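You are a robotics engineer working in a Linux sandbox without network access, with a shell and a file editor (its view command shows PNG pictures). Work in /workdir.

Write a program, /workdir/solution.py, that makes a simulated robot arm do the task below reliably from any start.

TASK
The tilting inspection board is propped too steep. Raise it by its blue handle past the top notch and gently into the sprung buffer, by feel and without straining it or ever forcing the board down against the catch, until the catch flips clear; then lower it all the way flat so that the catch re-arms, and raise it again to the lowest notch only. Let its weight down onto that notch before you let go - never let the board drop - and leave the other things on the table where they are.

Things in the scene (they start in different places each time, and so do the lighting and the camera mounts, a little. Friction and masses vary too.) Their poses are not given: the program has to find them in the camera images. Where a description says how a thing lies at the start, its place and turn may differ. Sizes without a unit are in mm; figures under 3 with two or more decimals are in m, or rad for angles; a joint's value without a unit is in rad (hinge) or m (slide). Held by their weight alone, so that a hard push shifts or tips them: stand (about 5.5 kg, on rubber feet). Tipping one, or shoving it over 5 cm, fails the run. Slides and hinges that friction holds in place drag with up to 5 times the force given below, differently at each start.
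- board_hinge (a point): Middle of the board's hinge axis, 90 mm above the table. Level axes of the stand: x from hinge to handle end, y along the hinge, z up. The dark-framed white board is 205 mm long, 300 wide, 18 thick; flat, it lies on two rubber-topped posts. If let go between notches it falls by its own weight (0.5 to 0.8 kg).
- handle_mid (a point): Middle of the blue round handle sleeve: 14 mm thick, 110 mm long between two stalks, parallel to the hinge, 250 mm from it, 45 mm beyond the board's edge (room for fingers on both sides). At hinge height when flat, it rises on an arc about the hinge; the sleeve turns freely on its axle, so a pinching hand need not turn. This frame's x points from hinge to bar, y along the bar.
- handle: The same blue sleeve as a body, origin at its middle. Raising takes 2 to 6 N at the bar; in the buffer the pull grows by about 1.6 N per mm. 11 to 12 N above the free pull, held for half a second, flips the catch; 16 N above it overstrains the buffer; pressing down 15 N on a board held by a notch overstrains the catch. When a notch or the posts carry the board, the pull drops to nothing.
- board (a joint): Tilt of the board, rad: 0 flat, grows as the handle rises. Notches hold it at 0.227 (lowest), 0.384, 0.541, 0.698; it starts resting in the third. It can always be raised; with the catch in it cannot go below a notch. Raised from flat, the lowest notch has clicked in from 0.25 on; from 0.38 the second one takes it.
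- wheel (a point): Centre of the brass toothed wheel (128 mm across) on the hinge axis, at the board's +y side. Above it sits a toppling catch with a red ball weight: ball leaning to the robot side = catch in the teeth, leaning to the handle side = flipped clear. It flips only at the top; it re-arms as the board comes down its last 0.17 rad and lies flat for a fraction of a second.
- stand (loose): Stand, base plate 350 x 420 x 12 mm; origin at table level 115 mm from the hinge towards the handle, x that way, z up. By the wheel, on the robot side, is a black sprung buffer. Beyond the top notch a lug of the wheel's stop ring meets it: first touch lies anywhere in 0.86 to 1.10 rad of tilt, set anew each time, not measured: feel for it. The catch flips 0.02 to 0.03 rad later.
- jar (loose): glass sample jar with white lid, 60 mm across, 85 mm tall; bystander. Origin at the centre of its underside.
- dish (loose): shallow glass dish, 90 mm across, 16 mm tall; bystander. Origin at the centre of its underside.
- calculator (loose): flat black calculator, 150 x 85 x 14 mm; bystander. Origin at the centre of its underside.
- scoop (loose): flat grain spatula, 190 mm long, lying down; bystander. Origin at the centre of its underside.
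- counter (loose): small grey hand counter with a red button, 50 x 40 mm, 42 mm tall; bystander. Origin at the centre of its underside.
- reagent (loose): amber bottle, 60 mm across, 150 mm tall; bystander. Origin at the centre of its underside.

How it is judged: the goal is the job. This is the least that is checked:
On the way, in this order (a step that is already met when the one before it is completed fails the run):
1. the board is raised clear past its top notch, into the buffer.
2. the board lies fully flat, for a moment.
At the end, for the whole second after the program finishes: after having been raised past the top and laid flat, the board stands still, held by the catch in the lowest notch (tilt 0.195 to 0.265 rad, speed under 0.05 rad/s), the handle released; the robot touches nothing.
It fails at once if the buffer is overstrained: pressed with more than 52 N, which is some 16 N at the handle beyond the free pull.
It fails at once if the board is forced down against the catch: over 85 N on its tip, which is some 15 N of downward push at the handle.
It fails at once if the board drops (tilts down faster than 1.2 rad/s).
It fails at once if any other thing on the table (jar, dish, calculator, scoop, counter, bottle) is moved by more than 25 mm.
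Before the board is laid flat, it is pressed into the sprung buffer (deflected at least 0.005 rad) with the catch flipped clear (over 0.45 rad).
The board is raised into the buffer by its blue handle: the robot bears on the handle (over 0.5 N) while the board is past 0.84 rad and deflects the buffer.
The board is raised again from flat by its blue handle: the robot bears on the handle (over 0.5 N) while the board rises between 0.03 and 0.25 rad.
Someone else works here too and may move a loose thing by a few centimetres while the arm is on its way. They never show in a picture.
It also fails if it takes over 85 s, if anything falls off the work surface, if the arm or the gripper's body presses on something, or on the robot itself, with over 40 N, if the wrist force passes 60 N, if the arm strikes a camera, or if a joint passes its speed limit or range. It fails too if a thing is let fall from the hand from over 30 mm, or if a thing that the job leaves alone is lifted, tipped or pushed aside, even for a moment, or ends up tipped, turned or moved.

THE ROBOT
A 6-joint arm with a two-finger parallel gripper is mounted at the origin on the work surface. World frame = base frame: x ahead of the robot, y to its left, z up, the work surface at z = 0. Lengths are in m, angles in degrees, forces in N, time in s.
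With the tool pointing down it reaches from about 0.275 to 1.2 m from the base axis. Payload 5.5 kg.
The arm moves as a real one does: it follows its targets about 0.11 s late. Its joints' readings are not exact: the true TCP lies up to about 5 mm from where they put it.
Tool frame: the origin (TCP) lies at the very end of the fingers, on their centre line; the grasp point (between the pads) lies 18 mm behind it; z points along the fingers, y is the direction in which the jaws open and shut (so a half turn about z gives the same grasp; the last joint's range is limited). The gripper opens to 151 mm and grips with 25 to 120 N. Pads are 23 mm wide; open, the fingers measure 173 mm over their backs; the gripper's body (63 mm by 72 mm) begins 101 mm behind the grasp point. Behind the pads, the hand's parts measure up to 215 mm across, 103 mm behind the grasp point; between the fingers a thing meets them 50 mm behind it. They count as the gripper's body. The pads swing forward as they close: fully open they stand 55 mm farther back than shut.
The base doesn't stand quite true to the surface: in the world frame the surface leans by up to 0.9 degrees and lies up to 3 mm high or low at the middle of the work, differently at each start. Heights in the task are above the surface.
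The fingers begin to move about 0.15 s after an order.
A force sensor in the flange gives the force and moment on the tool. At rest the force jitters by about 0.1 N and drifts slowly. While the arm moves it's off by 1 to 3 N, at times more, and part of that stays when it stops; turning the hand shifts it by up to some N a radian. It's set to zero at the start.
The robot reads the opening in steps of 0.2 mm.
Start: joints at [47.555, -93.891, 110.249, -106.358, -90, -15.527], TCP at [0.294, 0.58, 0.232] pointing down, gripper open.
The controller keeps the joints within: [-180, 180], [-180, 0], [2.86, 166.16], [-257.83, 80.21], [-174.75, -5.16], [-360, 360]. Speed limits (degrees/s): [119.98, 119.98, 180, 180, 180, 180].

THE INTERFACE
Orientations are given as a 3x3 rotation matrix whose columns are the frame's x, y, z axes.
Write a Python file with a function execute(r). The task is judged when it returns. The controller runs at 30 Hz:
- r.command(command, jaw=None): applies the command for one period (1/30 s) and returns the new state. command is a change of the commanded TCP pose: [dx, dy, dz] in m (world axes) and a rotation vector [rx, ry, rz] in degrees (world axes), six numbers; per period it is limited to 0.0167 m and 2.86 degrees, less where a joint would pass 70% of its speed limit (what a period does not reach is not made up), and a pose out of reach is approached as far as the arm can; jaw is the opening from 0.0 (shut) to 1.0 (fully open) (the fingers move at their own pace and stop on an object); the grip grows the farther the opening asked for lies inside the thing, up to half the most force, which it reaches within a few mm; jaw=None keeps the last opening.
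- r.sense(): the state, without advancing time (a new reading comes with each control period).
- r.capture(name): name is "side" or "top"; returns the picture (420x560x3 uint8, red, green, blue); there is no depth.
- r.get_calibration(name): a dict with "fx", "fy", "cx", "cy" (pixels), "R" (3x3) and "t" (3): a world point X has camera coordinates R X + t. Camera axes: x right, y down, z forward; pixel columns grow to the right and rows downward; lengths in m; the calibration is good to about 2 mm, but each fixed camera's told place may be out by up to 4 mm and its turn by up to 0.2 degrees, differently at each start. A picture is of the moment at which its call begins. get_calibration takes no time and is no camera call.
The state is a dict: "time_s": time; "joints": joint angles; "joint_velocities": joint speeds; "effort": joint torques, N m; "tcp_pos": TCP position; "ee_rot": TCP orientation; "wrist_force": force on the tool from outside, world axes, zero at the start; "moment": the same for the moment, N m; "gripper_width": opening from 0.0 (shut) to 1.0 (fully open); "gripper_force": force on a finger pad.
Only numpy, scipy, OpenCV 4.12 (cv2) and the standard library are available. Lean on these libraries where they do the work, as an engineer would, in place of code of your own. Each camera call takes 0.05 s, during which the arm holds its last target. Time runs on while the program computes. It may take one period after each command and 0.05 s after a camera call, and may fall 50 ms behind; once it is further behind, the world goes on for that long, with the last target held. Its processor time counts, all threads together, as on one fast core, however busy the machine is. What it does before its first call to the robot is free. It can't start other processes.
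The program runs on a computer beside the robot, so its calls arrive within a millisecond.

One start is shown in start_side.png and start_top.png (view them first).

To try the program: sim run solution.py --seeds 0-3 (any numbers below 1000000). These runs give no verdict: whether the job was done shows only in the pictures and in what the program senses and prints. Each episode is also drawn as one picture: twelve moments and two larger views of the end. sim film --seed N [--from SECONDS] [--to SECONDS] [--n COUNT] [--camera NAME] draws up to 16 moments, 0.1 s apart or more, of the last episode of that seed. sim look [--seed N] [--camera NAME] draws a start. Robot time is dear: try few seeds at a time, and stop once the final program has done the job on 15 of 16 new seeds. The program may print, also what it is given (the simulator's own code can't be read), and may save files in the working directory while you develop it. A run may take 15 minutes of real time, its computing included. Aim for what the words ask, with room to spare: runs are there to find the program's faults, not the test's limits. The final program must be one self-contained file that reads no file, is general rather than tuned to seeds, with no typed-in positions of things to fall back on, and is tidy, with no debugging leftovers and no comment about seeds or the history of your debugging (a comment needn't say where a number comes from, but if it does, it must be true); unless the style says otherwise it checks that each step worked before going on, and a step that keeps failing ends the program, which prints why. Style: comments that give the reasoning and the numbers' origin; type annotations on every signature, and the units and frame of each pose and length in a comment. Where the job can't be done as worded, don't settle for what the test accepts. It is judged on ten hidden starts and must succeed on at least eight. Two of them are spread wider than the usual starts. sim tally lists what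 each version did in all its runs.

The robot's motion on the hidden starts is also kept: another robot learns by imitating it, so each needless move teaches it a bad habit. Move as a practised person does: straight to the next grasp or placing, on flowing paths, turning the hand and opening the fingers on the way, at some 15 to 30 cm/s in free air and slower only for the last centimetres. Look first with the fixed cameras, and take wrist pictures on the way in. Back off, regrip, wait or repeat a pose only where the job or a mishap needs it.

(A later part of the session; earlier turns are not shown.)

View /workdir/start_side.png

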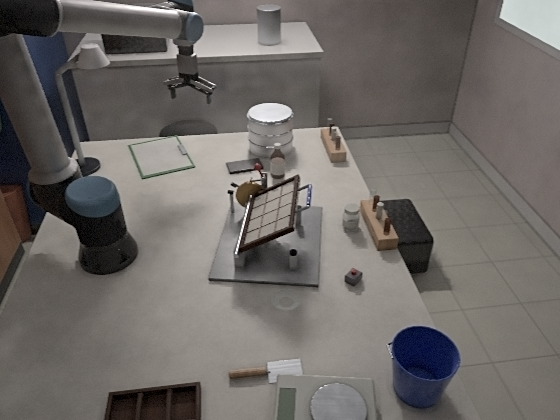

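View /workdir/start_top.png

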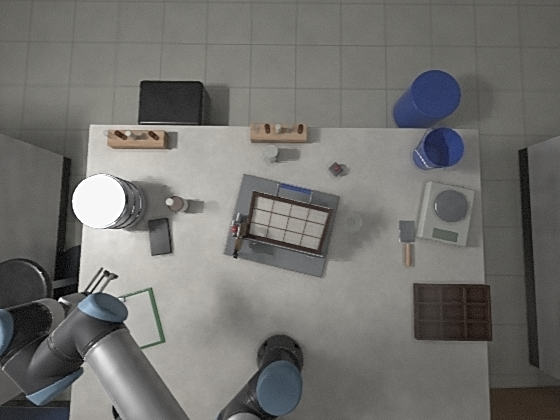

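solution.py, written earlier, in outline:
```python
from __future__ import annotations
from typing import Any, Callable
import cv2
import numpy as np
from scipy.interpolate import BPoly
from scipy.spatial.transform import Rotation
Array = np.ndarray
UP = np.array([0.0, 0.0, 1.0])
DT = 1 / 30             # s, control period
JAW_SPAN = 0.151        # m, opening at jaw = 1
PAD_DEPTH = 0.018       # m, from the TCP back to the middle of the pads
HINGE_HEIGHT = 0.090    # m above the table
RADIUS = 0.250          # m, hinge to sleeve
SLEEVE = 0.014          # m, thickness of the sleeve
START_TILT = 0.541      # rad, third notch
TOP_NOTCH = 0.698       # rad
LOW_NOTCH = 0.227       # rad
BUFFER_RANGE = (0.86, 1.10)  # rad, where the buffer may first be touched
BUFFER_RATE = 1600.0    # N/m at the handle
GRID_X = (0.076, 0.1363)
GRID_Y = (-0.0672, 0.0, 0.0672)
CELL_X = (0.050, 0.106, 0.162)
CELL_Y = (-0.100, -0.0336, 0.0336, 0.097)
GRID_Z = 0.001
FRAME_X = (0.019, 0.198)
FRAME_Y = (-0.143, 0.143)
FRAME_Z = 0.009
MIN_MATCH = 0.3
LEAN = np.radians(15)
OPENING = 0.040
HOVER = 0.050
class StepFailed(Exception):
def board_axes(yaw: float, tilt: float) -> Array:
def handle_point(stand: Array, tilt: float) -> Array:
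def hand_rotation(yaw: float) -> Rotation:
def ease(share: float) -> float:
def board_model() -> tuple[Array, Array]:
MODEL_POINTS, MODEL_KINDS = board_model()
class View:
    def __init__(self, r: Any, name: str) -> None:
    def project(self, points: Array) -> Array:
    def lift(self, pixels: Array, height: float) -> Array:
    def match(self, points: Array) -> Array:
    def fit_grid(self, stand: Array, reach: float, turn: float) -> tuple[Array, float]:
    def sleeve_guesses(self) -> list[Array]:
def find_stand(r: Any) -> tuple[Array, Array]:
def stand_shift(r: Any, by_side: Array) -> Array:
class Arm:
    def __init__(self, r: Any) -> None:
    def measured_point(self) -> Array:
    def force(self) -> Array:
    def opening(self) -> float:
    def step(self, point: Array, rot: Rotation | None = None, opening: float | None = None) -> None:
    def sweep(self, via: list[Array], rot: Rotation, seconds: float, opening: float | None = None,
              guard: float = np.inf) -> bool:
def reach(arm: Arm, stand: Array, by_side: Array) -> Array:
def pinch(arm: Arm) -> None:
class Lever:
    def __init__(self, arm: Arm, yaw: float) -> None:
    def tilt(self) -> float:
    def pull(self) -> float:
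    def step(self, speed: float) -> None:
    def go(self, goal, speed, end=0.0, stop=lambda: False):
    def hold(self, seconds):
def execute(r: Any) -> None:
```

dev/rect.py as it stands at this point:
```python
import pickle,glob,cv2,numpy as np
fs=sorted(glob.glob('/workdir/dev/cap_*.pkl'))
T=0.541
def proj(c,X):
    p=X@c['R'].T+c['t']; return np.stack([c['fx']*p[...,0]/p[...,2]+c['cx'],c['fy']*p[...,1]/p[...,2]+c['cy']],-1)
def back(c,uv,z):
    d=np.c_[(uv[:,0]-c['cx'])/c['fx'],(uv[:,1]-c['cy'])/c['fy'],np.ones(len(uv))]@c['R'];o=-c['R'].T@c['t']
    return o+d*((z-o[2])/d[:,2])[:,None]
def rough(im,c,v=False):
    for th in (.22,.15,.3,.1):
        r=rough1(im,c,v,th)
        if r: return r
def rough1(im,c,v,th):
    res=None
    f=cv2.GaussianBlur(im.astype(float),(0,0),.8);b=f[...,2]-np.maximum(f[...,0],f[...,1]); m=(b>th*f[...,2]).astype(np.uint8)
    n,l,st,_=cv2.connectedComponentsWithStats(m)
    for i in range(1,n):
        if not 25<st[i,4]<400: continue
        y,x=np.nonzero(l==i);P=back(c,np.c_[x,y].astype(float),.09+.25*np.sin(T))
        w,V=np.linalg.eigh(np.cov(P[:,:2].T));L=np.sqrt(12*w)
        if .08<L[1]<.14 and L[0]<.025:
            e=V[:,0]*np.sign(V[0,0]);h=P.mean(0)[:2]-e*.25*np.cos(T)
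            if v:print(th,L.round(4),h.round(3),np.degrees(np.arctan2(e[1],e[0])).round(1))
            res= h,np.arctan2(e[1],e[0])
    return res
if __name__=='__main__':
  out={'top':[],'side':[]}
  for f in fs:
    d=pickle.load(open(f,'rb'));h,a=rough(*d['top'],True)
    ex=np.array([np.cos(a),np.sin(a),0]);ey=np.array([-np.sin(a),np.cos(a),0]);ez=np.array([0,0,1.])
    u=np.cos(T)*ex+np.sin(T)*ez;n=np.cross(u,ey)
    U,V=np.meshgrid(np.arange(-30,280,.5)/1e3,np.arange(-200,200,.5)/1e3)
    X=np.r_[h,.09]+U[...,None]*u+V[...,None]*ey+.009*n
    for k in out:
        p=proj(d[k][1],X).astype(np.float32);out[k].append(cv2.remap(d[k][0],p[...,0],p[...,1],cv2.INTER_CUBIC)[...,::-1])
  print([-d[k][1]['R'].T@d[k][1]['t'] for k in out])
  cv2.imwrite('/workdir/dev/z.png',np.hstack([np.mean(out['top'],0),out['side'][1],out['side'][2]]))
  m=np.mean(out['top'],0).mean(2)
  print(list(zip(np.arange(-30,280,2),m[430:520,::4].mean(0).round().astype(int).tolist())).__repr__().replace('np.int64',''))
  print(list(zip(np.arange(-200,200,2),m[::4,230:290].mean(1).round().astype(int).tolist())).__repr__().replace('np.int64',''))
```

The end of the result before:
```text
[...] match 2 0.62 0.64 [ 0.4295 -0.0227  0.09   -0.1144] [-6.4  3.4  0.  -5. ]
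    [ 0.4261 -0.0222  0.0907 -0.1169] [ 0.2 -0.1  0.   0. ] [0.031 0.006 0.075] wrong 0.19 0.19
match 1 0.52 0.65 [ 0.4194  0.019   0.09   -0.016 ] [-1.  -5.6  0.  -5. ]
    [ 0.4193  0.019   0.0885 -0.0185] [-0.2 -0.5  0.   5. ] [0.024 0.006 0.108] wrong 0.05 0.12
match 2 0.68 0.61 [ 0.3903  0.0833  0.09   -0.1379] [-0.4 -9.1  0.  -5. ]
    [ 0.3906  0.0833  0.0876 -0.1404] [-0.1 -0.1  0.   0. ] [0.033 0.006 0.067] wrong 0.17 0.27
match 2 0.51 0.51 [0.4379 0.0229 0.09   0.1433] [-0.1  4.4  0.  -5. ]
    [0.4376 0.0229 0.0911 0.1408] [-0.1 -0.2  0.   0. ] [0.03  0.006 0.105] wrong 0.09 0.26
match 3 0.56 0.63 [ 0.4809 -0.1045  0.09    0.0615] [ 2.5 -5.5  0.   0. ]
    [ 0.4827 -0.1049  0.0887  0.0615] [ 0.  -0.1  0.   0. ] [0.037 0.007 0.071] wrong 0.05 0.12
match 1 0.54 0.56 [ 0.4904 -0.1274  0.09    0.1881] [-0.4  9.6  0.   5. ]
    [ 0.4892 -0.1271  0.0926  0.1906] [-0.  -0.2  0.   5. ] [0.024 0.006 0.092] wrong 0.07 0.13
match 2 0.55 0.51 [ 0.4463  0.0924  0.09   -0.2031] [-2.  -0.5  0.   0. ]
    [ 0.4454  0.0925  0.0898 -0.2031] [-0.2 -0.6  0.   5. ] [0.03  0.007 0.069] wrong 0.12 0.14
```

```bash
cd /workdir; cat > dev/plot.py <<'E'
import pickle,sys,glob,cv2,numpy as np
def panel(x,ys,W,H,title,yl=None):
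    im=np.full((H,W,3),255,np.uint8);lo,hi=yl or (min(map(np.min,ys)),max(map(np.max,ys)));hi+=1e-9
    x0,x1=np.min(x),np.max(x);X=lambda v:(45+(v-x0)/(x1-x0)*(W-55));Y=lambda v:H-20-(v-lo)/(hi-lo)*(H-35)
    def ticks(a,b):
        s=10**np.floor(np.log10((b-a)/8));s*=[k for k in(1,2,5,10) if (b-a)/s/k<16][0];return np.arange(np.ceil(a/s)*s,b,s)
    for t in ticks(lo,hi):cv2.line(im,(45,int(Y(t))),(W,int(Y(t))),(225,)*3);cv2.putText(im,'%.3g'%round(t,6),(0,int(Y(t))+4),0,.4,(0,0,0))
    for t in ticks(x0,x1):cv2.line(im,(int(X(t)),0),(int(X(t)),H-20),(225,)*3);cv2.putText(im,'%.3g'%round(t,6),(int(X(t))-10,H-5),0,.4,(0,0,0))
    for y,c in zip(ys,[(0,0,220),(0,150,0),(220,0,0),(0,0,0)]):cv2.polylines(im,[np.c_[X(x),Y(y)].astype(np.int32)],False,c,1,cv2.LINE_AA)
    cv2.putText(im,title,(60,12),0,.45,(0,0,0));return im
if __name__=='__main__':
  rows=[]
  for f in sorted(glob.glob('/workdir/dev/log_*'))[-int(sys.argv[1]):]:
    d=pickle.load(open(f,'rb'));T=np.array(d['trace']);t=np.array([l[2]['time_s'] for l in d['log']]);F=np.array([l[2]['wrist_force'] for l in d['log']])
    H=max(280,min(600,1400//int(sys.argv[1])))
    p=[panel(t,list(F.T),650,H,'F xyz')]
    p+=[panel(T[:,0],[T[:,3],T[:,4],T[:,5],T[:,2]*10],650,H,'pull,radial,lateral,tilt*10'),panel(T[:,2],[T[:,3],(T[:,6]-T[0,6])*1e3,(T[:,8]-T[0,8])*1e3],650,H,'pull, hinge dx dz vs tilt')] if len(T) else [p[0]*0]*2
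    rows.append(np.hstack(p))
  cv2.imwrite('/workdir/dev/z.png',np.vstack(rows))
E
cat > dev/go.sh <<'E'
cd /workdir; cat solution.py dev/wrap.py > dev/run.py; sim run dev/run.py --seeds $1
E
time bash dev/go.sh 0; python3 dev/plot.py 1; ls pics
```

View /workdir/dev/z.png

```text
seed 0: ran (21.42 s)
  peaks (forces smoothed over 0.04 s; joint_speed as a share of its limit): {'wrist_N': 21.8, 'joint_speed': 0.47}
  printed:
    match 1 0.58 0.43 [0.4094 0.059  0.09   0.4025] [ -5.3   5.3   0.  -10. ]
    relook 0.42 [0. 0. 0. 0.]
    touch 0.014384051724137932 -2.1171987102829988
    grip 0.010179482758620689 60.225611329078674 [0.54916195 1.16931005 3.6804926 ]
    touch 0.9250281125457692 5.350326594192107
    flat 0.006886240915006107
    notch 0.22377631025306727
    /workdir/dev/log_1799217235962624832.pkl
seed 0 drawn, picture: /workdir/pics/film_21_0.png
1 run
film_21_0.png
look_1.png

real	0m29.125s
user	0m0.035s
sys	0m0.012s
```

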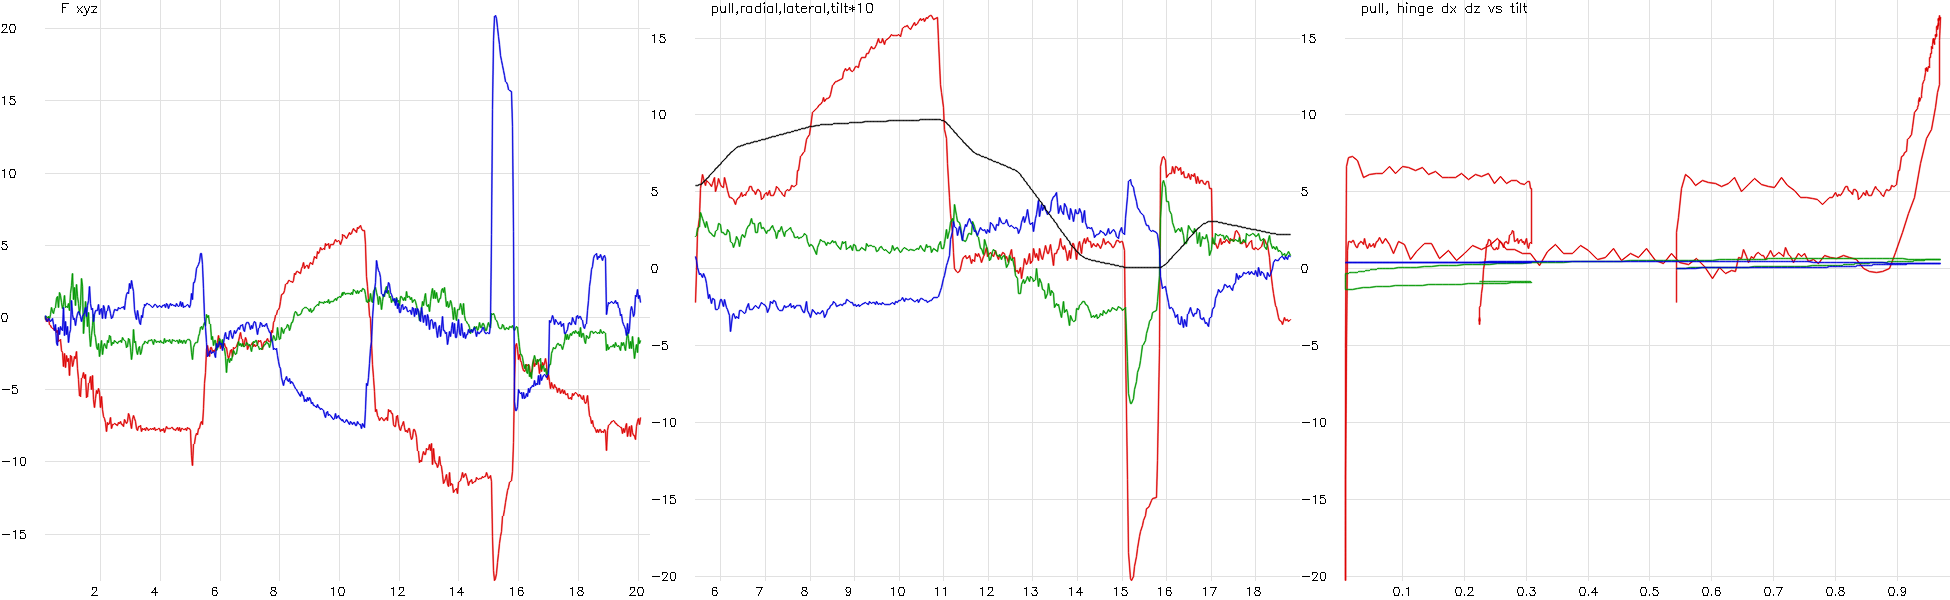

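View /workdir/pics/film_21_0.png

```bash
cd /workdir; cat > dev/pics.py <<'E'
import pickle,sys,glob,cv2,numpy as np
f=sorted(glob.glob('/workdir/dev/log_*'))[-int(sys.argv[1])];d=pickle.load(open(f,'rb'))
ims=[]
for n,t,im,c in d['pics']:
    if n=='side':
        x=cv2.resize(im[95:255,185:345,::-1],None,fx=3,fy=3,interpolation=cv2.INTER_CUBIC);cv2.putText(x,'%.2f'%t,(5,20),0,.7,(0,255,255),2);ims.append(x)
while len(ims)%4:ims.append(ims[0]*0)
cv2.imwrite('/workdir/dev/p.png',np.vstack([np.hstack(ims[i:i+4]) for i in range(0,len(ims),4)]))
E
python3 dev/pics.py 1; python3 - <<'E'
import pickle,glob,numpy as np
np.set_printoptions(suppress=True,precision=2,linewidth=200)
d=pickle.load(open(sorted(glob.glob('/workdir/dev/log_*'))[-1],'rb'))
for c,j,s in d['log']:
    t=s['time_s']
    if 2.2<t<5.7 or 14.95<t<15.4 or 18.2<t<19.3: print('%.2f'%t,c[:3]*1e3,None if j is None else round(j*151,1),'%.1f %.1f'%(s['gripper_width']*151,s['gripper_force']),s['tcp_pos']*1e3,s['wrist_force'])
E
```

View /workdir/dev/p.png

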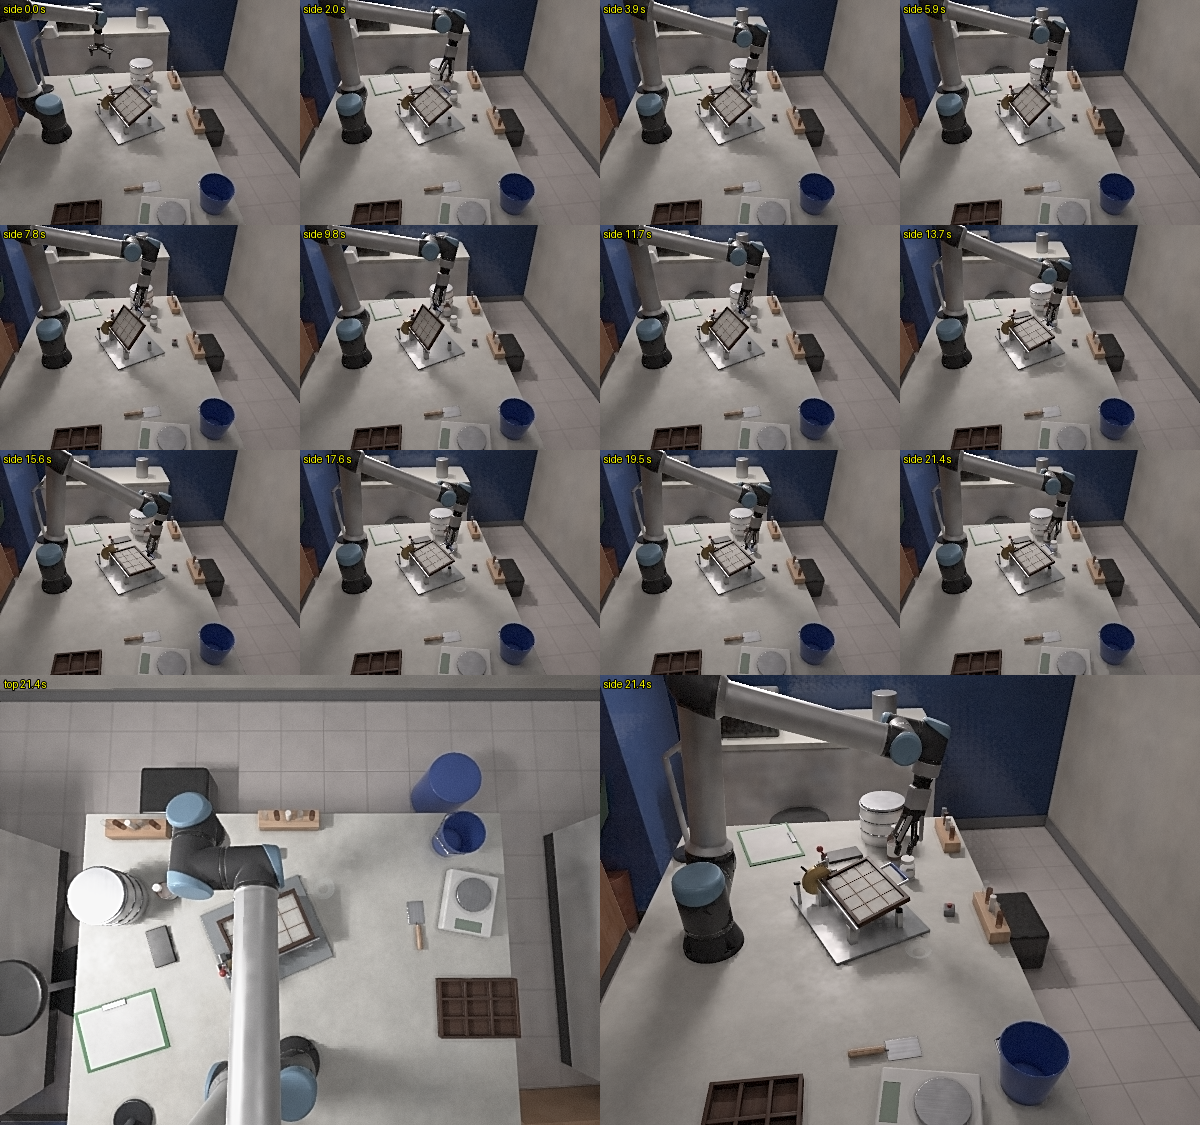

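```text
2.23 [ 0.49 -1.14 -1.03] 40.0 40.1 0.0 [607.04 154.62 256.97] [-7.28 -1.62  0.47]
2.27 [ 0.37 -0.88 -0.8 ] 40.0 40.1 0.0 [607.85 152.8  255.44] [-7.39 -1.72  0.82]
2.30 [ 0.27 -0.64 -0.6 ] 40.0 40.1 0.0 [608.51 151.31 254.17] [-7.34 -1.25  0.64]
2.33 [ 0.18 -0.44 -0.41] 40.0 40.1 0.0 [609.03 150.11 253.12] [-6.96 -1.29  0.28]
2.37 [ 0.11 -0.27 -0.26] 40.0 40.1 0.0 [609.42 149.18 252.29] [-7.66 -1.94 -0.09]
2.40 [ 0.06 -0.14 -0.14] 40.0 40.1 0.0 [609.72 148.49 251.67] [-7.44 -1.75  0.02]
2.43 [ 0.02 -0.05 -0.05] 40.0 40.1 0.0 [609.92 148.   251.22] [-7.42 -1.78  0.3 ]
2.47 [ 0.   -0.01 -0.01] 40.0 40.1 0.0 [610.07 147.67 250.94] [-7.34 -1.59  0.58]
2.55 [-0. -0. -0.] None 40.1 0.0 [610.23 147.34 250.66] [-7.48 -1.8   0.51]
2.58 [-0. -0. -0.] None 40.1 0.0 [610.27 147.3  250.65] [-7.28 -1.63  0.67]
2.62 [-0.   -0.   -0.01] None 40.1 0.0 [610.28 147.28 250.64] [-7.37 -1.65  0.65]
2.65 [-0.01 -0.01 -0.05] None 40.1 0.0 [610.28 147.28 250.64] [-7.23 -1.61  0.64]
2.68 [-0.03 -0.01 -0.14] None 40.1 0.0 [610.29 147.28 250.64] [-7.43 -1.76  0.68]
2.72 [-0.08 -0.03 -0.32] None 40.1 0.0 [610.29 147.28 250.62] [-7.38 -1.4   0.7 ]
2.75 [-0.15 -0.06 -0.6 ] None 40.1 0.0 [610.27 147.26 250.53] [-7.51 -1.56  0.78]
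2.78 [-0.25 -0.1  -1.01] None 40.1 0.0 [610.24 147.24 250.33] [-7.03 -1.57  0.53]
2.82 [-0.38 -0.16 -1.53] None 40.1 0.0 [610.17 147.2  249.93] [-7.2  -1.68  1.16]
2.85 [-0.53 -0.22 -2.14] None 40.1 0.0 [610.03 147.12 249.24] [-7.35 -2.06  1.6 ]
2.88 [-0.69 -0.29 -2.81] None 40.1 0.0 [609.8  147.01 248.15] [-7.17 -2.01  1.74]
2.92 [-0.86 -0.36 -3.46] None 40.1 0.0 [609.44 146.84 246.57] [-6.64 -1.46  1.63]
2.95 [-1.   -0.42 -4.05] None 40.1 0.0 [608.94 146.61 244.41] [-6.85 -1.52  2.34]
2.98 [-1.11 -0.47 -4.5 ] None 40.1 0.0 [608.22 146.32 241.56] [-7.27 -2.07  2.04]
3.02 [-1.17 -0.49 -4.75] None 40.1 0.0 [607.43 145.97 238.22] [-7.65 -2.93  2.56]
3.05 [-1.18 -0.5  -4.78] None 40.1 0.0 [606.49 145.56 234.34] [-7.08 -2.38  2.15]
3.08 [-1.13 -0.47 -4.56] None 40.1 0.0 [605.42 145.12 230.04] [-6.78 -0.84  1.79]
3.12 [-1.01 -0.43 -4.1 ] None 40.1 0.0 [604.26 144.65 225.5 ] [-6.98 -1.73  0.55]
3.15 [-0.85 -0.36 -3.45] None 40.1 0.0 [603.07 144.19 220.94] [-7.19 -1.65  0.17]
3.18 [-0.66 -0.28 -2.66] None 40.1 0.0 [601.91 143.75 216.58] [-7.71 -2.29 -0.16]
3.22 [-0.45 -0.19 -1.83] None 40.1 0.0 [600.85 143.35 212.63] [-7.84 -2.53  0.51]
3.25 [-0.26 -0.11 -1.05] None 40.1 0.0 [599.94 143.01 209.28] [-7.56 -2.12  0.04]
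3.28 [-0.1  -0.04 -0.42] None 40.1 0.0 [599.29 142.74 206.71] [-7.54 -1.99 -0.33]
3.32 [-0.02 -0.01 -0.07] None 40.1 0.0 [598.74 142.54 204.77] [-7.45 -2.59 -0.45]
3.35 [0. 0. 0.] None 40.1 0.0 [598.41 142.42 203.53] [-7.87 -2.33  0.11]
3.38 [0. 0. 0.] None 40.1 0.0 [598.25 142.34 202.84] [-7.72 -1.94  0.03]
3.42 [0. 0. 0.] None 40.1 0.0 [598.22 142.31 202.53] [-7.75 -1.81  0.61]
3.45 [0. 0. 0.] None 40.1 0.0 [598.24 142.28 202.39] [-7.7  -1.8   0.73]
3.48 [0. 0. 0.] None 40.1 0.0 [598.28 142.28 202.36] [-7.71 -1.66  0.89]
3.52 [0. 0. 0.] 39.4 40.1 0.0 [598.31 142.27 202.35] [-7.79 -1.66  0.82]
3.55 [0. 0. 0.] 38.8 40.1 0.0 [598.33 142.27 202.35] [-7.63 -1.72  0.99]
3.58 [0. 0. 0.] 38.2 40.1 0.0 [598.34 142.27 202.35] [-7.69 -1.8   0.97]
3.62 [0. 0. 0.] 37.6 40.1 0.0 [598.35 142.27 202.36] [-7.8  -1.6   0.91]
3.65 [0. 0. 0.] 37.0 39.6 0.0 [598.36 142.27 202.37] [-7.76 -1.58  0.91]
3.68 [0. 0. 0.] 36.4 38.9 0.0 [598.36 142.27 202.37] [-7.69 -1.56  0.82]
3.72 [0. 0. 0.] 35.8 38.5 0.0 [598.36 142.27 202.37] [-7.78 -1.51  0.78]
3.75 [0. 0. 0.] 35.2 37.8 0.0 [598.36 142.27 202.37] [-7.66 -1.64  0.67]
3.78 [0. 0. 0.] 34.6 37.2 0.0 [598.36 142.26 202.37] [-7.78 -1.87  0.77]
3.82 [0. 0. 0.] 34.0 36.5 0.0 [598.36 142.27 202.37] [-7.64 -1.53  0.9 ]
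3.85 [0. 0. 0.] 33.4 36.1 0.0 [598.36 142.27 202.37] [-7.84 -1.62  0.88]
3.88 [0. 0. 0.] 32.8 35.4 0.0 [598.36 142.27 202.36] [-7.73 -1.71  0.82]
3.92 [0. 0. 0.] 32.2 34.7 0.0 [598.36 142.27 202.37] [-7.76 -1.64  0.68]
3.95 [0. 0. 0.] 31.6 34.3 0.0 [598.37 142.27 202.37] [-7.7  -1.64  0.77]
3.98 [0. 0. 0.] 31.0 33.6 0.0 [598.36 142.27 202.37] [-7.66 -1.71  0.83]
4.02 [0. 0. 0.] 30.4 33.0 0.0 [598.36 142.27 202.37] [-7.9  -1.62  0.76]
4.05 [0. 0. 0.] 29.8 32.3 0.0 [598.36 142.27 202.37] [-7.74 -1.74  0.71]
4.08 [0. 0. 0.] 29.2 31.9 0.0 [598.36 142.27 202.37] [-7.83 -1.7   0.8 ]
4.12 [0. 0. 0.] 28.6 31.2 0.0 [598.36 142.27 202.37] [-7.71 -1.78  0.8 ]
4.15 [0. 0. 0.] 28.0 30.5 0.0 [598.36 142.27 202.38] [-7.94 -1.45  0.92]
4.18 [0. 0. 0.] 27.4 30.1 0.0 [598.36 142.27 202.36] [-7.77 -1.7   0.71]
4.22 [0. 0. 0.] 26.8 29.4 0.0 [598.36 142.27 202.37] [-7.54 -1.56  0.98]
4.25 [0. 0. 0.] 26.2 28.8 0.0 [598.36 142.27 202.37] [-7.7  -1.56  0.87]
4.28 [0. 0. 0.] 25.6 28.1 0.0 [598.35 142.27 202.36] [-7.7  -1.66  0.66]
4.32 [0. 0. 0.] 25.0 27.7 0.0 [598.36 142.27 202.37] [-7.71 -1.5   0.84]
4.35 [0. 0. 0.] 24.4 27.0 0.0 [598.36 142.27 202.37] [-7.7  -1.73  0.99]
4.38 [0. 0. 0.] 23.8 26.3 0.0 [598.36 142.27 202.37] [-7.64 -1.78  0.85]
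4.42 [0. 0. 0.] 23.2 25.9 0.0 [598.36 142.27 202.36] [-7.62 -1.53  0.88]
4.45 [0. 0. 0.] 22.6 25.2 0.0 [598.36 142.26 202.37] [-7.73 -1.58  0.83]
4.48 [0. 0. 0.] 22.0 24.6 0.0 [598.36 142.27 202.37] [-7.78 -1.59  0.82]
4.52 [0. 0. 0.] 21.4 23.9 0.0 [598.36 142.27 202.37] [-7.81 -1.65  0.76]
4.55 [0. 0. 0.] 20.8 23.5 0.0 [598.36 142.27 202.37] [-7.67 -1.56  0.96]
4.58 [0. 0. 0.] 20.2 22.8 0.0 [598.36 142.27 202.37] [-7.63 -1.59  0.82]
4.62 [0. 0. 0.] 19.6 22.1 0.0 [598.36 142.27 202.37] [-7.82 -1.79  0.75]
4.65 [0. 0. 0.] 19.0 21.7 0.0 [598.36 142.27 202.37] [-7.63 -1.51  0.85]
4.68 [0. 0. 0.] 18.4 21.0 0.0 [598.36 142.27 202.36] [-7.91 -1.71  1.09]
4.72 [0. 0. 0.] 17.8 20.4 0.0 [598.37 142.26 202.37] [-7.72 -1.58  0.79]
4.75 [0. 0. 0.] 17.2 19.9 0.0 [598.36 142.27 202.37] [-7.7  -1.78  1.03]
4.78 [0. 0. 0.] 16.6 19.3 0.0 [598.36 142.27 202.37] [-7.78 -1.6   0.72]
4.82 [0. 0. 0.] 16.0 18.6 0.0 [598.36 142.27 202.37] [-7.74 -1.6   0.79]
4.85 [0. 0. 0.] 15.4 17.9 0.0 [598.36 142.27 202.37] [-7.7  -1.78  0.79]
4.88 [0. 0. 0.] 14.8 17.5 0.0 [598.36 142.27 202.37] [-7.81 -1.6   0.83]
4.92 [0. 0. 0.] 14.2 16.8 0.0 [598.36 142.27 202.37] [-7.6  -1.5   0.93]
4.95 [0. 0. 0.] 13.6 16.2 0.0 [598.36 142.27 202.37] [-7.66 -1.54  0.8 ]
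4.98 [0. 0. 0.] 13.0 15.7 0.0 [598.36 142.27 202.37] [-7.69 -1.54  0.72]
5.02 [0. 0. 0.] 12.4 15.0 0.0 [598.36 142.27 202.36] [-7.81 -1.68  0.93]
5.05 [0. 0. 0.] 11.8 14.4 1.1 [598.34 142.26 202.37] [-9.57 -2.4   1.65]
5.08 [-0.17 -0.07  0.05] 11.2 13.9 1.8 [598.22 142.23 202.35] [-10.23  -2.92   1.23]
5.12 [0. 0. 0.] 10.6 13.3 8.2 [598.18 142.2  202.34] [-8.76 -2.08  2.45]
5.15 [0. 0. 0.] 10.0 13.1 14.5 [598.19 142.2  202.39] [-8.73 -1.89  2.39]
5.18 [0. 0. 0.] 9.4 12.6 20.9 [598.21 142.2  202.45] [-8.23 -1.75  2.78]
5.22 [0. 0. 0.] 8.8 12.2 27.4 [598.22 142.21 202.49] [-8.03 -1.7   3.41]
5.25 [0. 0. 0.] 8.2 11.7 33.8 [598.25 142.22 202.53] [-8.09 -1.76  3.56]
5.28 [0. 0. 0.] 7.6 11.3 40.5 [598.27 142.22 202.56] [-7.67 -1.28  3.67]
5.32 [0. 0. 0.] 7.0 10.8 47.1 [598.31 142.23 202.59] [-7.68 -1.1   3.86]
5.35 [0. 0. 0.] 6.4 10.6 53.7 [598.34 142.25 202.62] [-7.37 -0.67  4.41]
5.38 [0. 0. 0.] 6.0 10.2 60.2 [598.37 142.26 202.64] [-7.17 -0.59  4.42]
5.42 [-0.26 -0.11  0.48] None 10.2 60.2 [598.37 142.26 202.66] [-7.41 -0.81  3.7 ]
5.45 [-0.53 -0.22  0.95] None 10.2 60.2 [598.35 142.25 202.71] [-6.29 -0.58  1.99]
5.48 [-0.8  -0.34  1.42] None 10.2 60.3 [598.16 142.21 202.9 ] [-4.58 -0.37  0.09]
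5.52 [-1.08 -0.45  1.89] None 10.2 60.3 [597.88 142.07 203.41] [-3.83 -0.55 -0.68]
5.55 [-1.32 -0.55  2.25] None 10.2 60.3 [597.36 141.85 204.33] [-2.22  0.19 -1.76]
5.58 [-1.33 -0.56  2.24] None 10.0 60.3 [596.6  141.51 205.68] [-1.95  0.02 -2.71]
5.62 [-1.35 -0.57  2.23] None 10.0 60.3 [595.62 141.09 207.42] [-2.32  0.16 -2.6 ]
5.65 [-1.38 -0.58  2.21] None 10.0 60.3 [594.47 140.59 209.41] [-2.7  -0.38 -2.34]
5.68 [-1.4  -0.59  2.19] None 10.0 60.3 [593.23 140.05 211.54] [-2.06 -0.46 -2.31]
14.98 [-0.   0.  -0.5] None 10.0 60.9 [630.18 156.8   77.74] [-11.13  -0.31  -1.09]
15.02 [-0.01  0.01 -0.5 ] None 10.0 60.9 [630.18 156.81  77.24] [-11.11  -0.62  -1.08]
15.05 [-0.01  0.   -0.5 ] None 10.0 60.9 [630.19 156.8   76.75] [-10.95  -0.72  -0.44]
15.08 [-0.01  0.   -0.5 ] None 10.0 62.2 [630.19 156.81  76.25] [-11.38   0.26   5.75]
15.12 [-0.01  0.01 -0.  ] None 10.0 63.1 [630.31 156.82  75.98] [-15.19   0.18  14.42]
15.15 [-0.06  0.01 -0.  ] None 10.0 63.8 [630.39 156.83  75.84] [-17.52   0.28  19.18]
15.18 [-0.09  0.01 -0.  ] None 10.0 63.9 [630.42 156.83  75.79] [-18.17   0.16  20.84]
15.22 [-0.1   0.01 -0.  ] None 10.0 64.0 [630.43 156.83  75.79] [-18.09  -0.15  20.94]
15.25 [-0.1   0.01 -0.  ] None 10.0 63.9 [630.42 156.83  75.79] [-17.7   -0.2   20.73]
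15.28 [-0.1   0.01 -0.  ] None 10.0 63.9 [630.39 156.84  75.79] [-16.98  -0.35  20.04]
15.32 [-0.09  0.01 -0.  ] None 10.0 63.8 [630.38 156.85  75.81] [-16.31  -0.64  19.42]
15.35 [-0.08  0.   -0.  ] None 10.0 63.7 [630.35 156.85  75.82] [-15.64  -0.74  18.89]
15.38 [-0.07 -0.   -0.  ] None 10.0 63.7 [630.33 156.84  75.82] [-15.15  -0.75  18.15]
18.23 [ 0.11  0.04 -0.49] None 10.0 61.3 [624.02 153.83 132.84] [-5.97 -1.77 -0.51]
18.27 [ 0.11  0.04 -0.49] None 10.0 61.3 [624.13 153.88 132.35] [-5.84 -1.22 -0.41]
18.30 [ 0.1   0.04 -0.49] None 10.0 61.3 [624.23 153.93 131.87] [-5.43 -1.33  0.51]
18.33 [ 0.11  0.04 -0.49] None 10.0 61.5 [624.33 153.97 131.39] [-6.07 -1.46  1.2 ]
18.37 [ 0.1   0.04 -0.49] None 10.0 61.6 [624.42 154.02 130.93] [-6.79 -1.38  2.16]
18.40 [0. 0. 0.] None 10.0 61.7 [624.52 154.08 130.47] [-6.93 -0.99  2.64]
18.43 [0. 0. 0.] None 10.0 61.8 [624.6  154.12 130.07] [-7.33 -0.96  3.35]
18.47 [0. 0. 0.] None 10.0 61.8 [624.65 154.14 129.81] [-7.14 -0.98  3.53]
18.50 [0. 0. 0.] None 10.0 61.9 [624.68 154.16 129.67] [-7.57 -1.14  4.08]
18.53 [0. 0. 0.] None 10.0 61.9 [624.7  154.17 129.61] [-7.63 -1.01  4.32]
18.57 [0. 0. 0.] None 10.0 61.9 [624.71 154.17 129.59] [-7.78 -0.94  4.36]
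18.60 [0. 0. 0.] None 10.0 61.9 [624.71 154.17 129.58] [-7.97 -1.03  4.46]
18.63 [0. 0. 0.] None 10.0 61.8 [624.71 154.17 129.58] [-7.74 -1.13  4.05]
18.67 [0. 0. 0.] None 10.0 61.8 [624.71 154.16 129.58] [-7.99 -1.05  4.24]
18.70 [0. 0. 0.] None 10.0 61.8 [624.71 154.17 129.58] [-7.73 -1.1   4.19]
18.73 [0. 0. 0.] None 10.0 61.8 [624.71 154.17 129.58] [-7.78 -0.86  4.33]
18.77 [0. 0. 0.] None 10.0 61.8 [624.71 154.17 129.58] [-7.96 -1.03  4.18]
18.80 [0. 0. 0.] 40.0 10.0 61.8 [624.71 154.17 129.58] [-7.86 -1.08  3.96]
18.83 [0. 0. 0.] 40.0 10.0 61.8 [624.71 154.17 129.58] [-7.96 -0.97  4.23]
18.87 [0. 0. 0.] 40.0 10.0 61.8 [624.72 154.17 129.58] [-7.74 -1.06  4.26]
18.90 [0. 0. 0.] 40.0 10.0 61.8 [624.71 154.17 129.58] [-7.88 -1.1   4.08]
18.93 [0. 0. 0.] 40.0 11.7 35.9 [624.68 154.17 129.56] [-9.21 -2.29  0.22]
18.97 [0. 0. 0.] 40.0 16.4 0.0 [624.49 154.11 129.38] [-7.83 -1.86  0.67]
19.00 [0. 0. 0.] 40.0 21.7 0.0 [624.51 154.1  129.35] [-7.45 -2.24  1.02]
19.03 [0. 0. 0.] 40.0 27.0 0.0 [624.55 154.11 129.37] [-7.4  -2.04  0.95]
19.07 [0. 0. 0.] 40.0 32.3 0.0 [624.57 154.1  129.37] [-7.37 -2.    1.01]
19.10 [0. 0. 0.] 40.0 37.6 0.0 [624.58 154.1  129.38] [-7.19 -1.99  1.07]
19.13 [0. 0. 0.] 40.0 39.8 0.0 [624.58 154.11 129.38] [-7.17 -1.97  1.05]
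19.17 [0. 0. 0.] 40.0 40.1 0.0 [624.59 154.1  129.38] [-7.13 -1.85  0.98]
19.20 [0. 0. 0.] 40.0 40.1 0.0 [624.58 154.1  129.38] [-7.19 -2.05  1.04]
19.23 [0. 0. 0.] 40.0 40.1 0.0 [624.59 154.1  129.38] [-7.31 -1.76  1.17]
19.27 [0. 0. 0.] 40.0 40.1 0.0 [624.58 154.1  129.38] [-7.33 -1.94  0.97]
```

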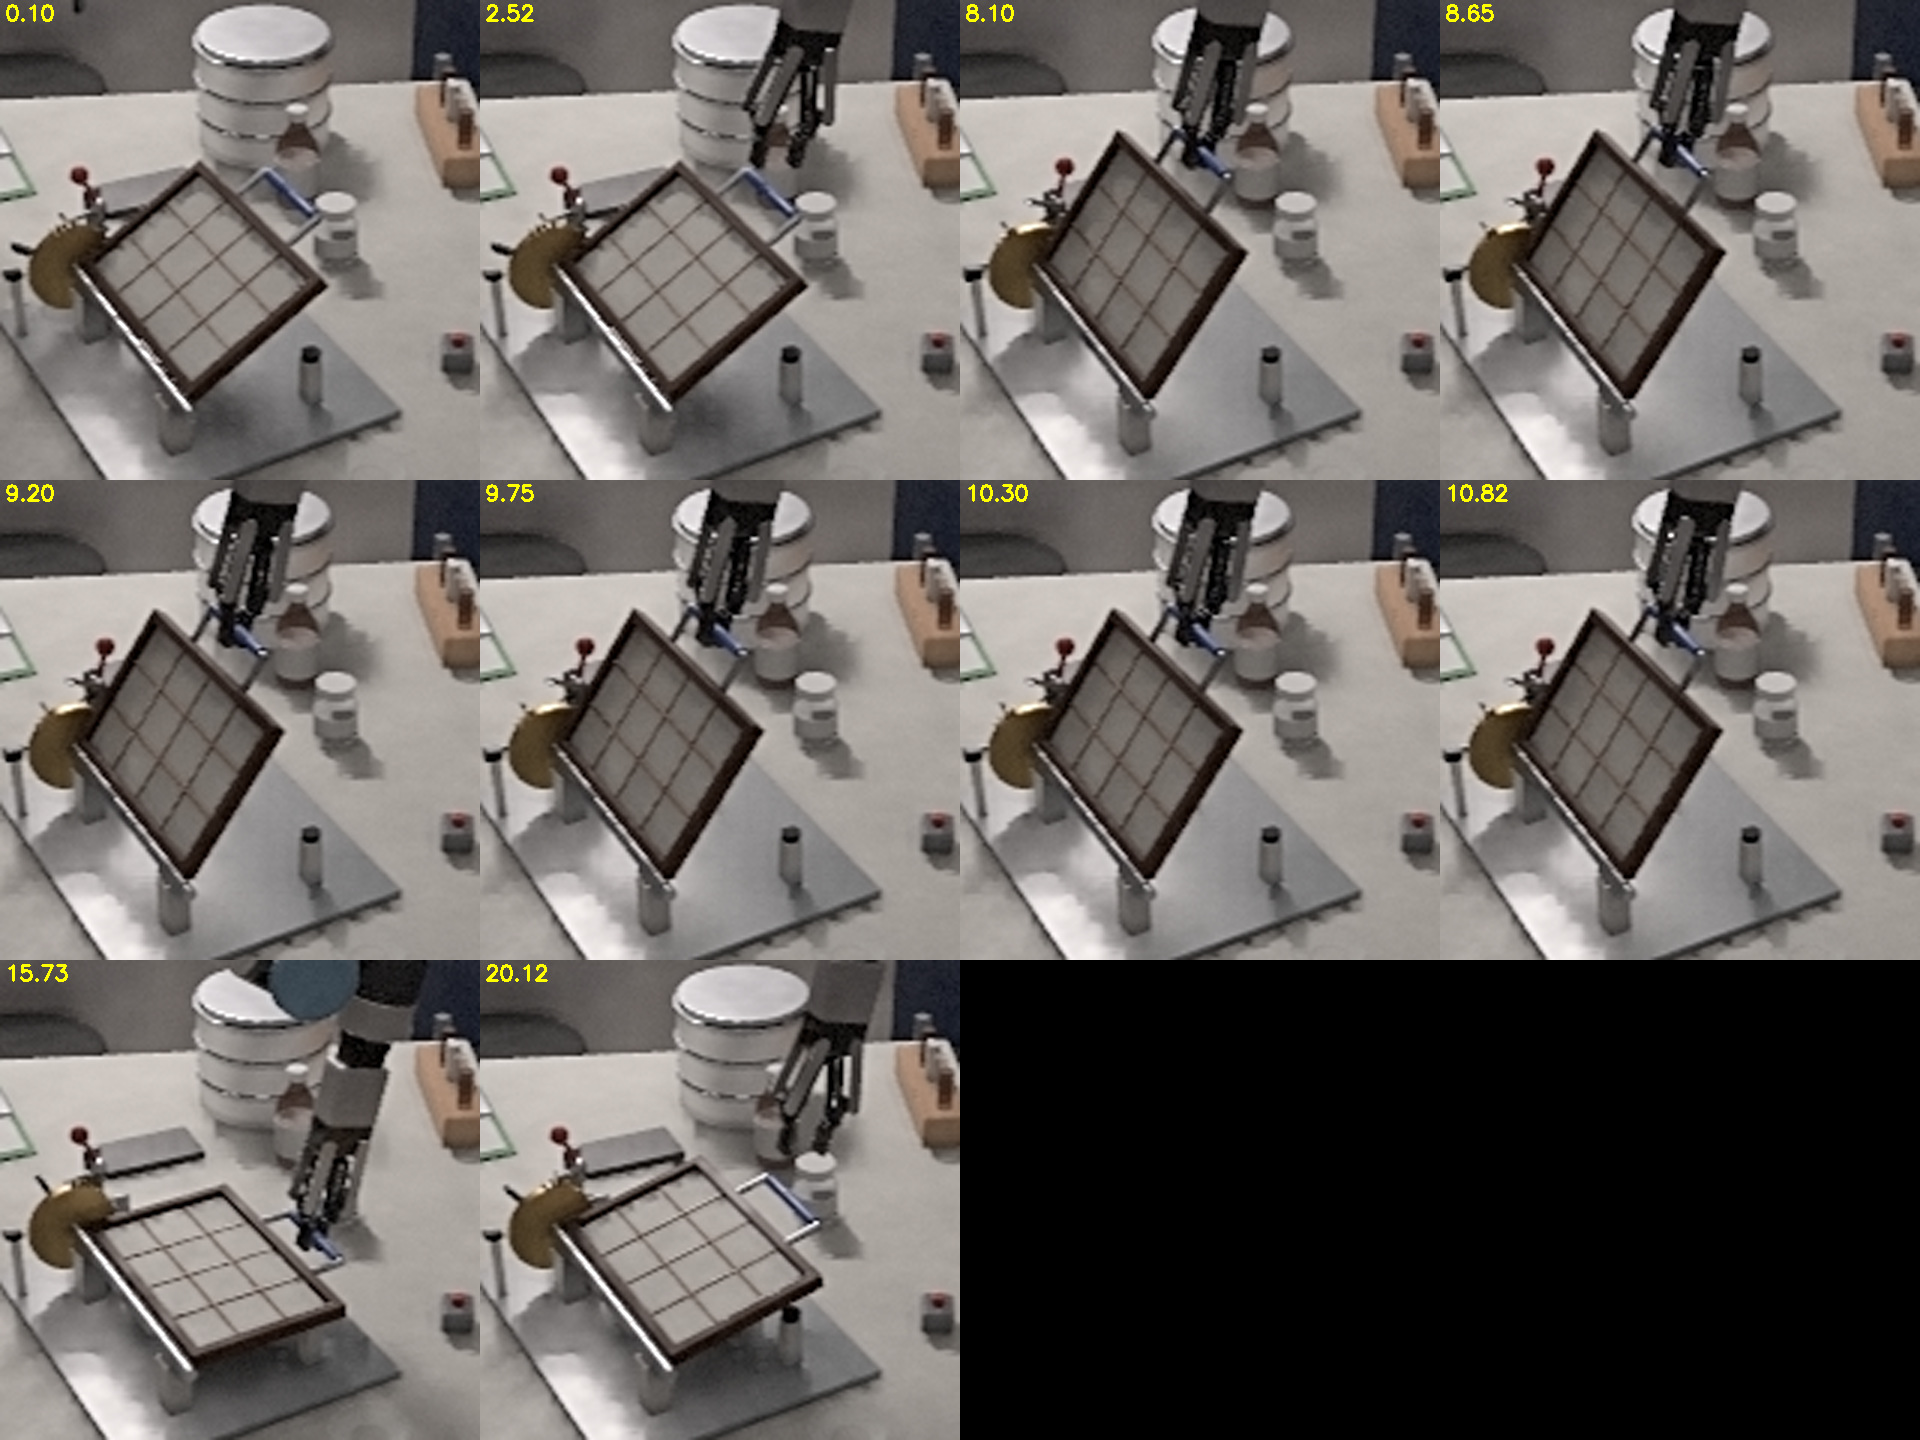

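```bash
cd /workdir; cat > dev/an.py <<'E'
import sys,glob,pickle;sys.path.insert(0,'/workdir')
import solution as S
from solution import *
from scipy.optimize import least_squares
np.set_printoptions(suppress=True,precision=4,linewidth=200)
class F:
    def __init__(s,d):s.d=d
    def capture(s,n):return s.d[n][0]
    def get_calibration(s,n):return s.d[n][1]
S.print=lambda *a:None
def ball(v,stand,X):
    c=v.project(stand[:3]+board_axes(stand[3],0)@X);x,y=c.round().astype(int)
    w=v.rgb[y-12:y+13,x-12:x+13].astype(float);red=(w[...,0]-np.maximum(w[...,1],w[...,2]))/(w[...,0]+20);m=cv2.GaussianBlur(red,(0,0),1.5);mx=m.max();m=np.maximum(m-.6*mx,0)
    yy,xx=np.mgrid[y-12:y+13,x-12:x+13];return np.array([(m*xx).sum(),(m*yy).sum()])/m.sum(),mx
O=[]
for f in sorted(glob.glob('/workdir/dev/cap_*.pkl')):
    r=F(pickle.load(open(f,'rb')));st,bs=find_stand(r)
    for n,p in(('side',bs),('top',st)):
        v=View(r,n);O.append((v,p,*ball(v,p,np.array([.02,.19,.11]))))
res=lambda X:np.concatenate([v.project(p[:3]+board_axes(p[3],0)@X)-c for v,p,c,_ in O])
s=least_squares(res,[0,.2,.1],loss='soft_l1');print(s.x,s.fun.reshape(-1,4).round(1),np.round([o[3] for o in O[::2]],2))
d=pickle.load(open(sorted(glob.glob('/workdir/dev/log_*'))[-1],'rb'));T=np.array(d['trace'])
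st,bs=find_stand(F({n:(im,c) for n,t,im,c in d['pics'][:2]}))
B=MODEL_POINTS@board_axes(0,START_TILT)
for n,t,im,c in d['pics'][1:]:
    v=View(F({n:(im,c)}),n);ts=np.arange(-.05,1.2,.001)
    m=v.match(np.array([bs[:3]+B@board_axes(bs[3],a).T for a in ts]));b,_=ball(v,bs,s.x)
    q=least_squares(lambda z:v.project(bs[:3]+board_axes(bs[3],0)@[z[0],s.x[1],z[1]])-b,[0,.1]).x
    print('%.2f'%t,'seen %.3f %.2f'%(ts[m.argmax()],m.max()),'arm %.3f pull %.1f'%(np.interp(t-.05,T[:,0],T[:,2]),np.interp(t-.05,T[:,0],T[:,3])),q)
E
python3 dev/an.py
```

```text
[0.0252 0.1763 0.1151] [[ 0.2 -0.4  0.4 -0.5]
 [ 0.9  0.3 -0.   0.4]
 [ 0.3  0.7 -0.2  0.4]
 [ 0.4  0.4 -0.6  0. ]
 [ 0.5 -0.6  0.1 -0.6]
 [ 0.5  0.4  0.1  0.8]
 [ 0.3  0.1 -0.2  0.5]
 [ 0.   0.   0.2  0.1]
 [ 0.7 -0.   0.3 -0.9]
 [ 0.4  0.3 -0.1  2.1]
 [ 0.2  1.2 -0.1  0.8]
 [ 0.3 -0.1 -0.  -0.3]
 [-0.  -0.8 -0.3  1.5]
 [-0.2  0.1  0.   1.4]
 [ 0.2 -0.2 -0.1  0.1]
 [-0.2 -0.9  0.2  0. ]
 [-0.6 -1.1  0.3  0.6]
 [ 0.1  0.2  0.  -0.7]
 [ 0.2  0.  -0.4  0.7]
 [ 0.1 -0.2  0.2  0.3]] [0.31 0.35 0.33 0.37 0.35 0.25 0.26 0.18 0.35 0.24 0.19 0.2  0.3  0.35 0.33 0.32 0.34 0.36 0.37 0.34]
0.10 seen 0.539 0.43 arm 0.542 pull -2.2 [0.0218 0.1174]
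2.52 seen 0.539 0.42 arm 0.542 pull -2.2 [0.0215 0.1173]
8.10 seen 0.921 0.39 arm 0.928 pull 10.1 [0.0545 0.1203]
8.65 seen 0.934 0.41 arm 0.943 pull 12.2 [0.0555 0.1199]
9.20 seen 0.947 0.41 arm 0.953 pull 13.7 [0.0555 0.1197]
9.75 seen 0.951 0.40 arm 0.960 pull 14.9 [0.0555 0.1199]
10.30 seen 0.963 0.41 arm 0.965 pull 15.5 [0.0555 0.1196]
10.82 seen 0.963 0.41 arm 0.969 pull 16.2 [0.0556 0.1197]
15.73 seen 0.011 0.52 arm 0.007 pull -15.0 [0.0219 0.1176]
20.12 seen 0.231 0.53 arm 0.224 pull -3.3 [0.0217 0.1174]
```

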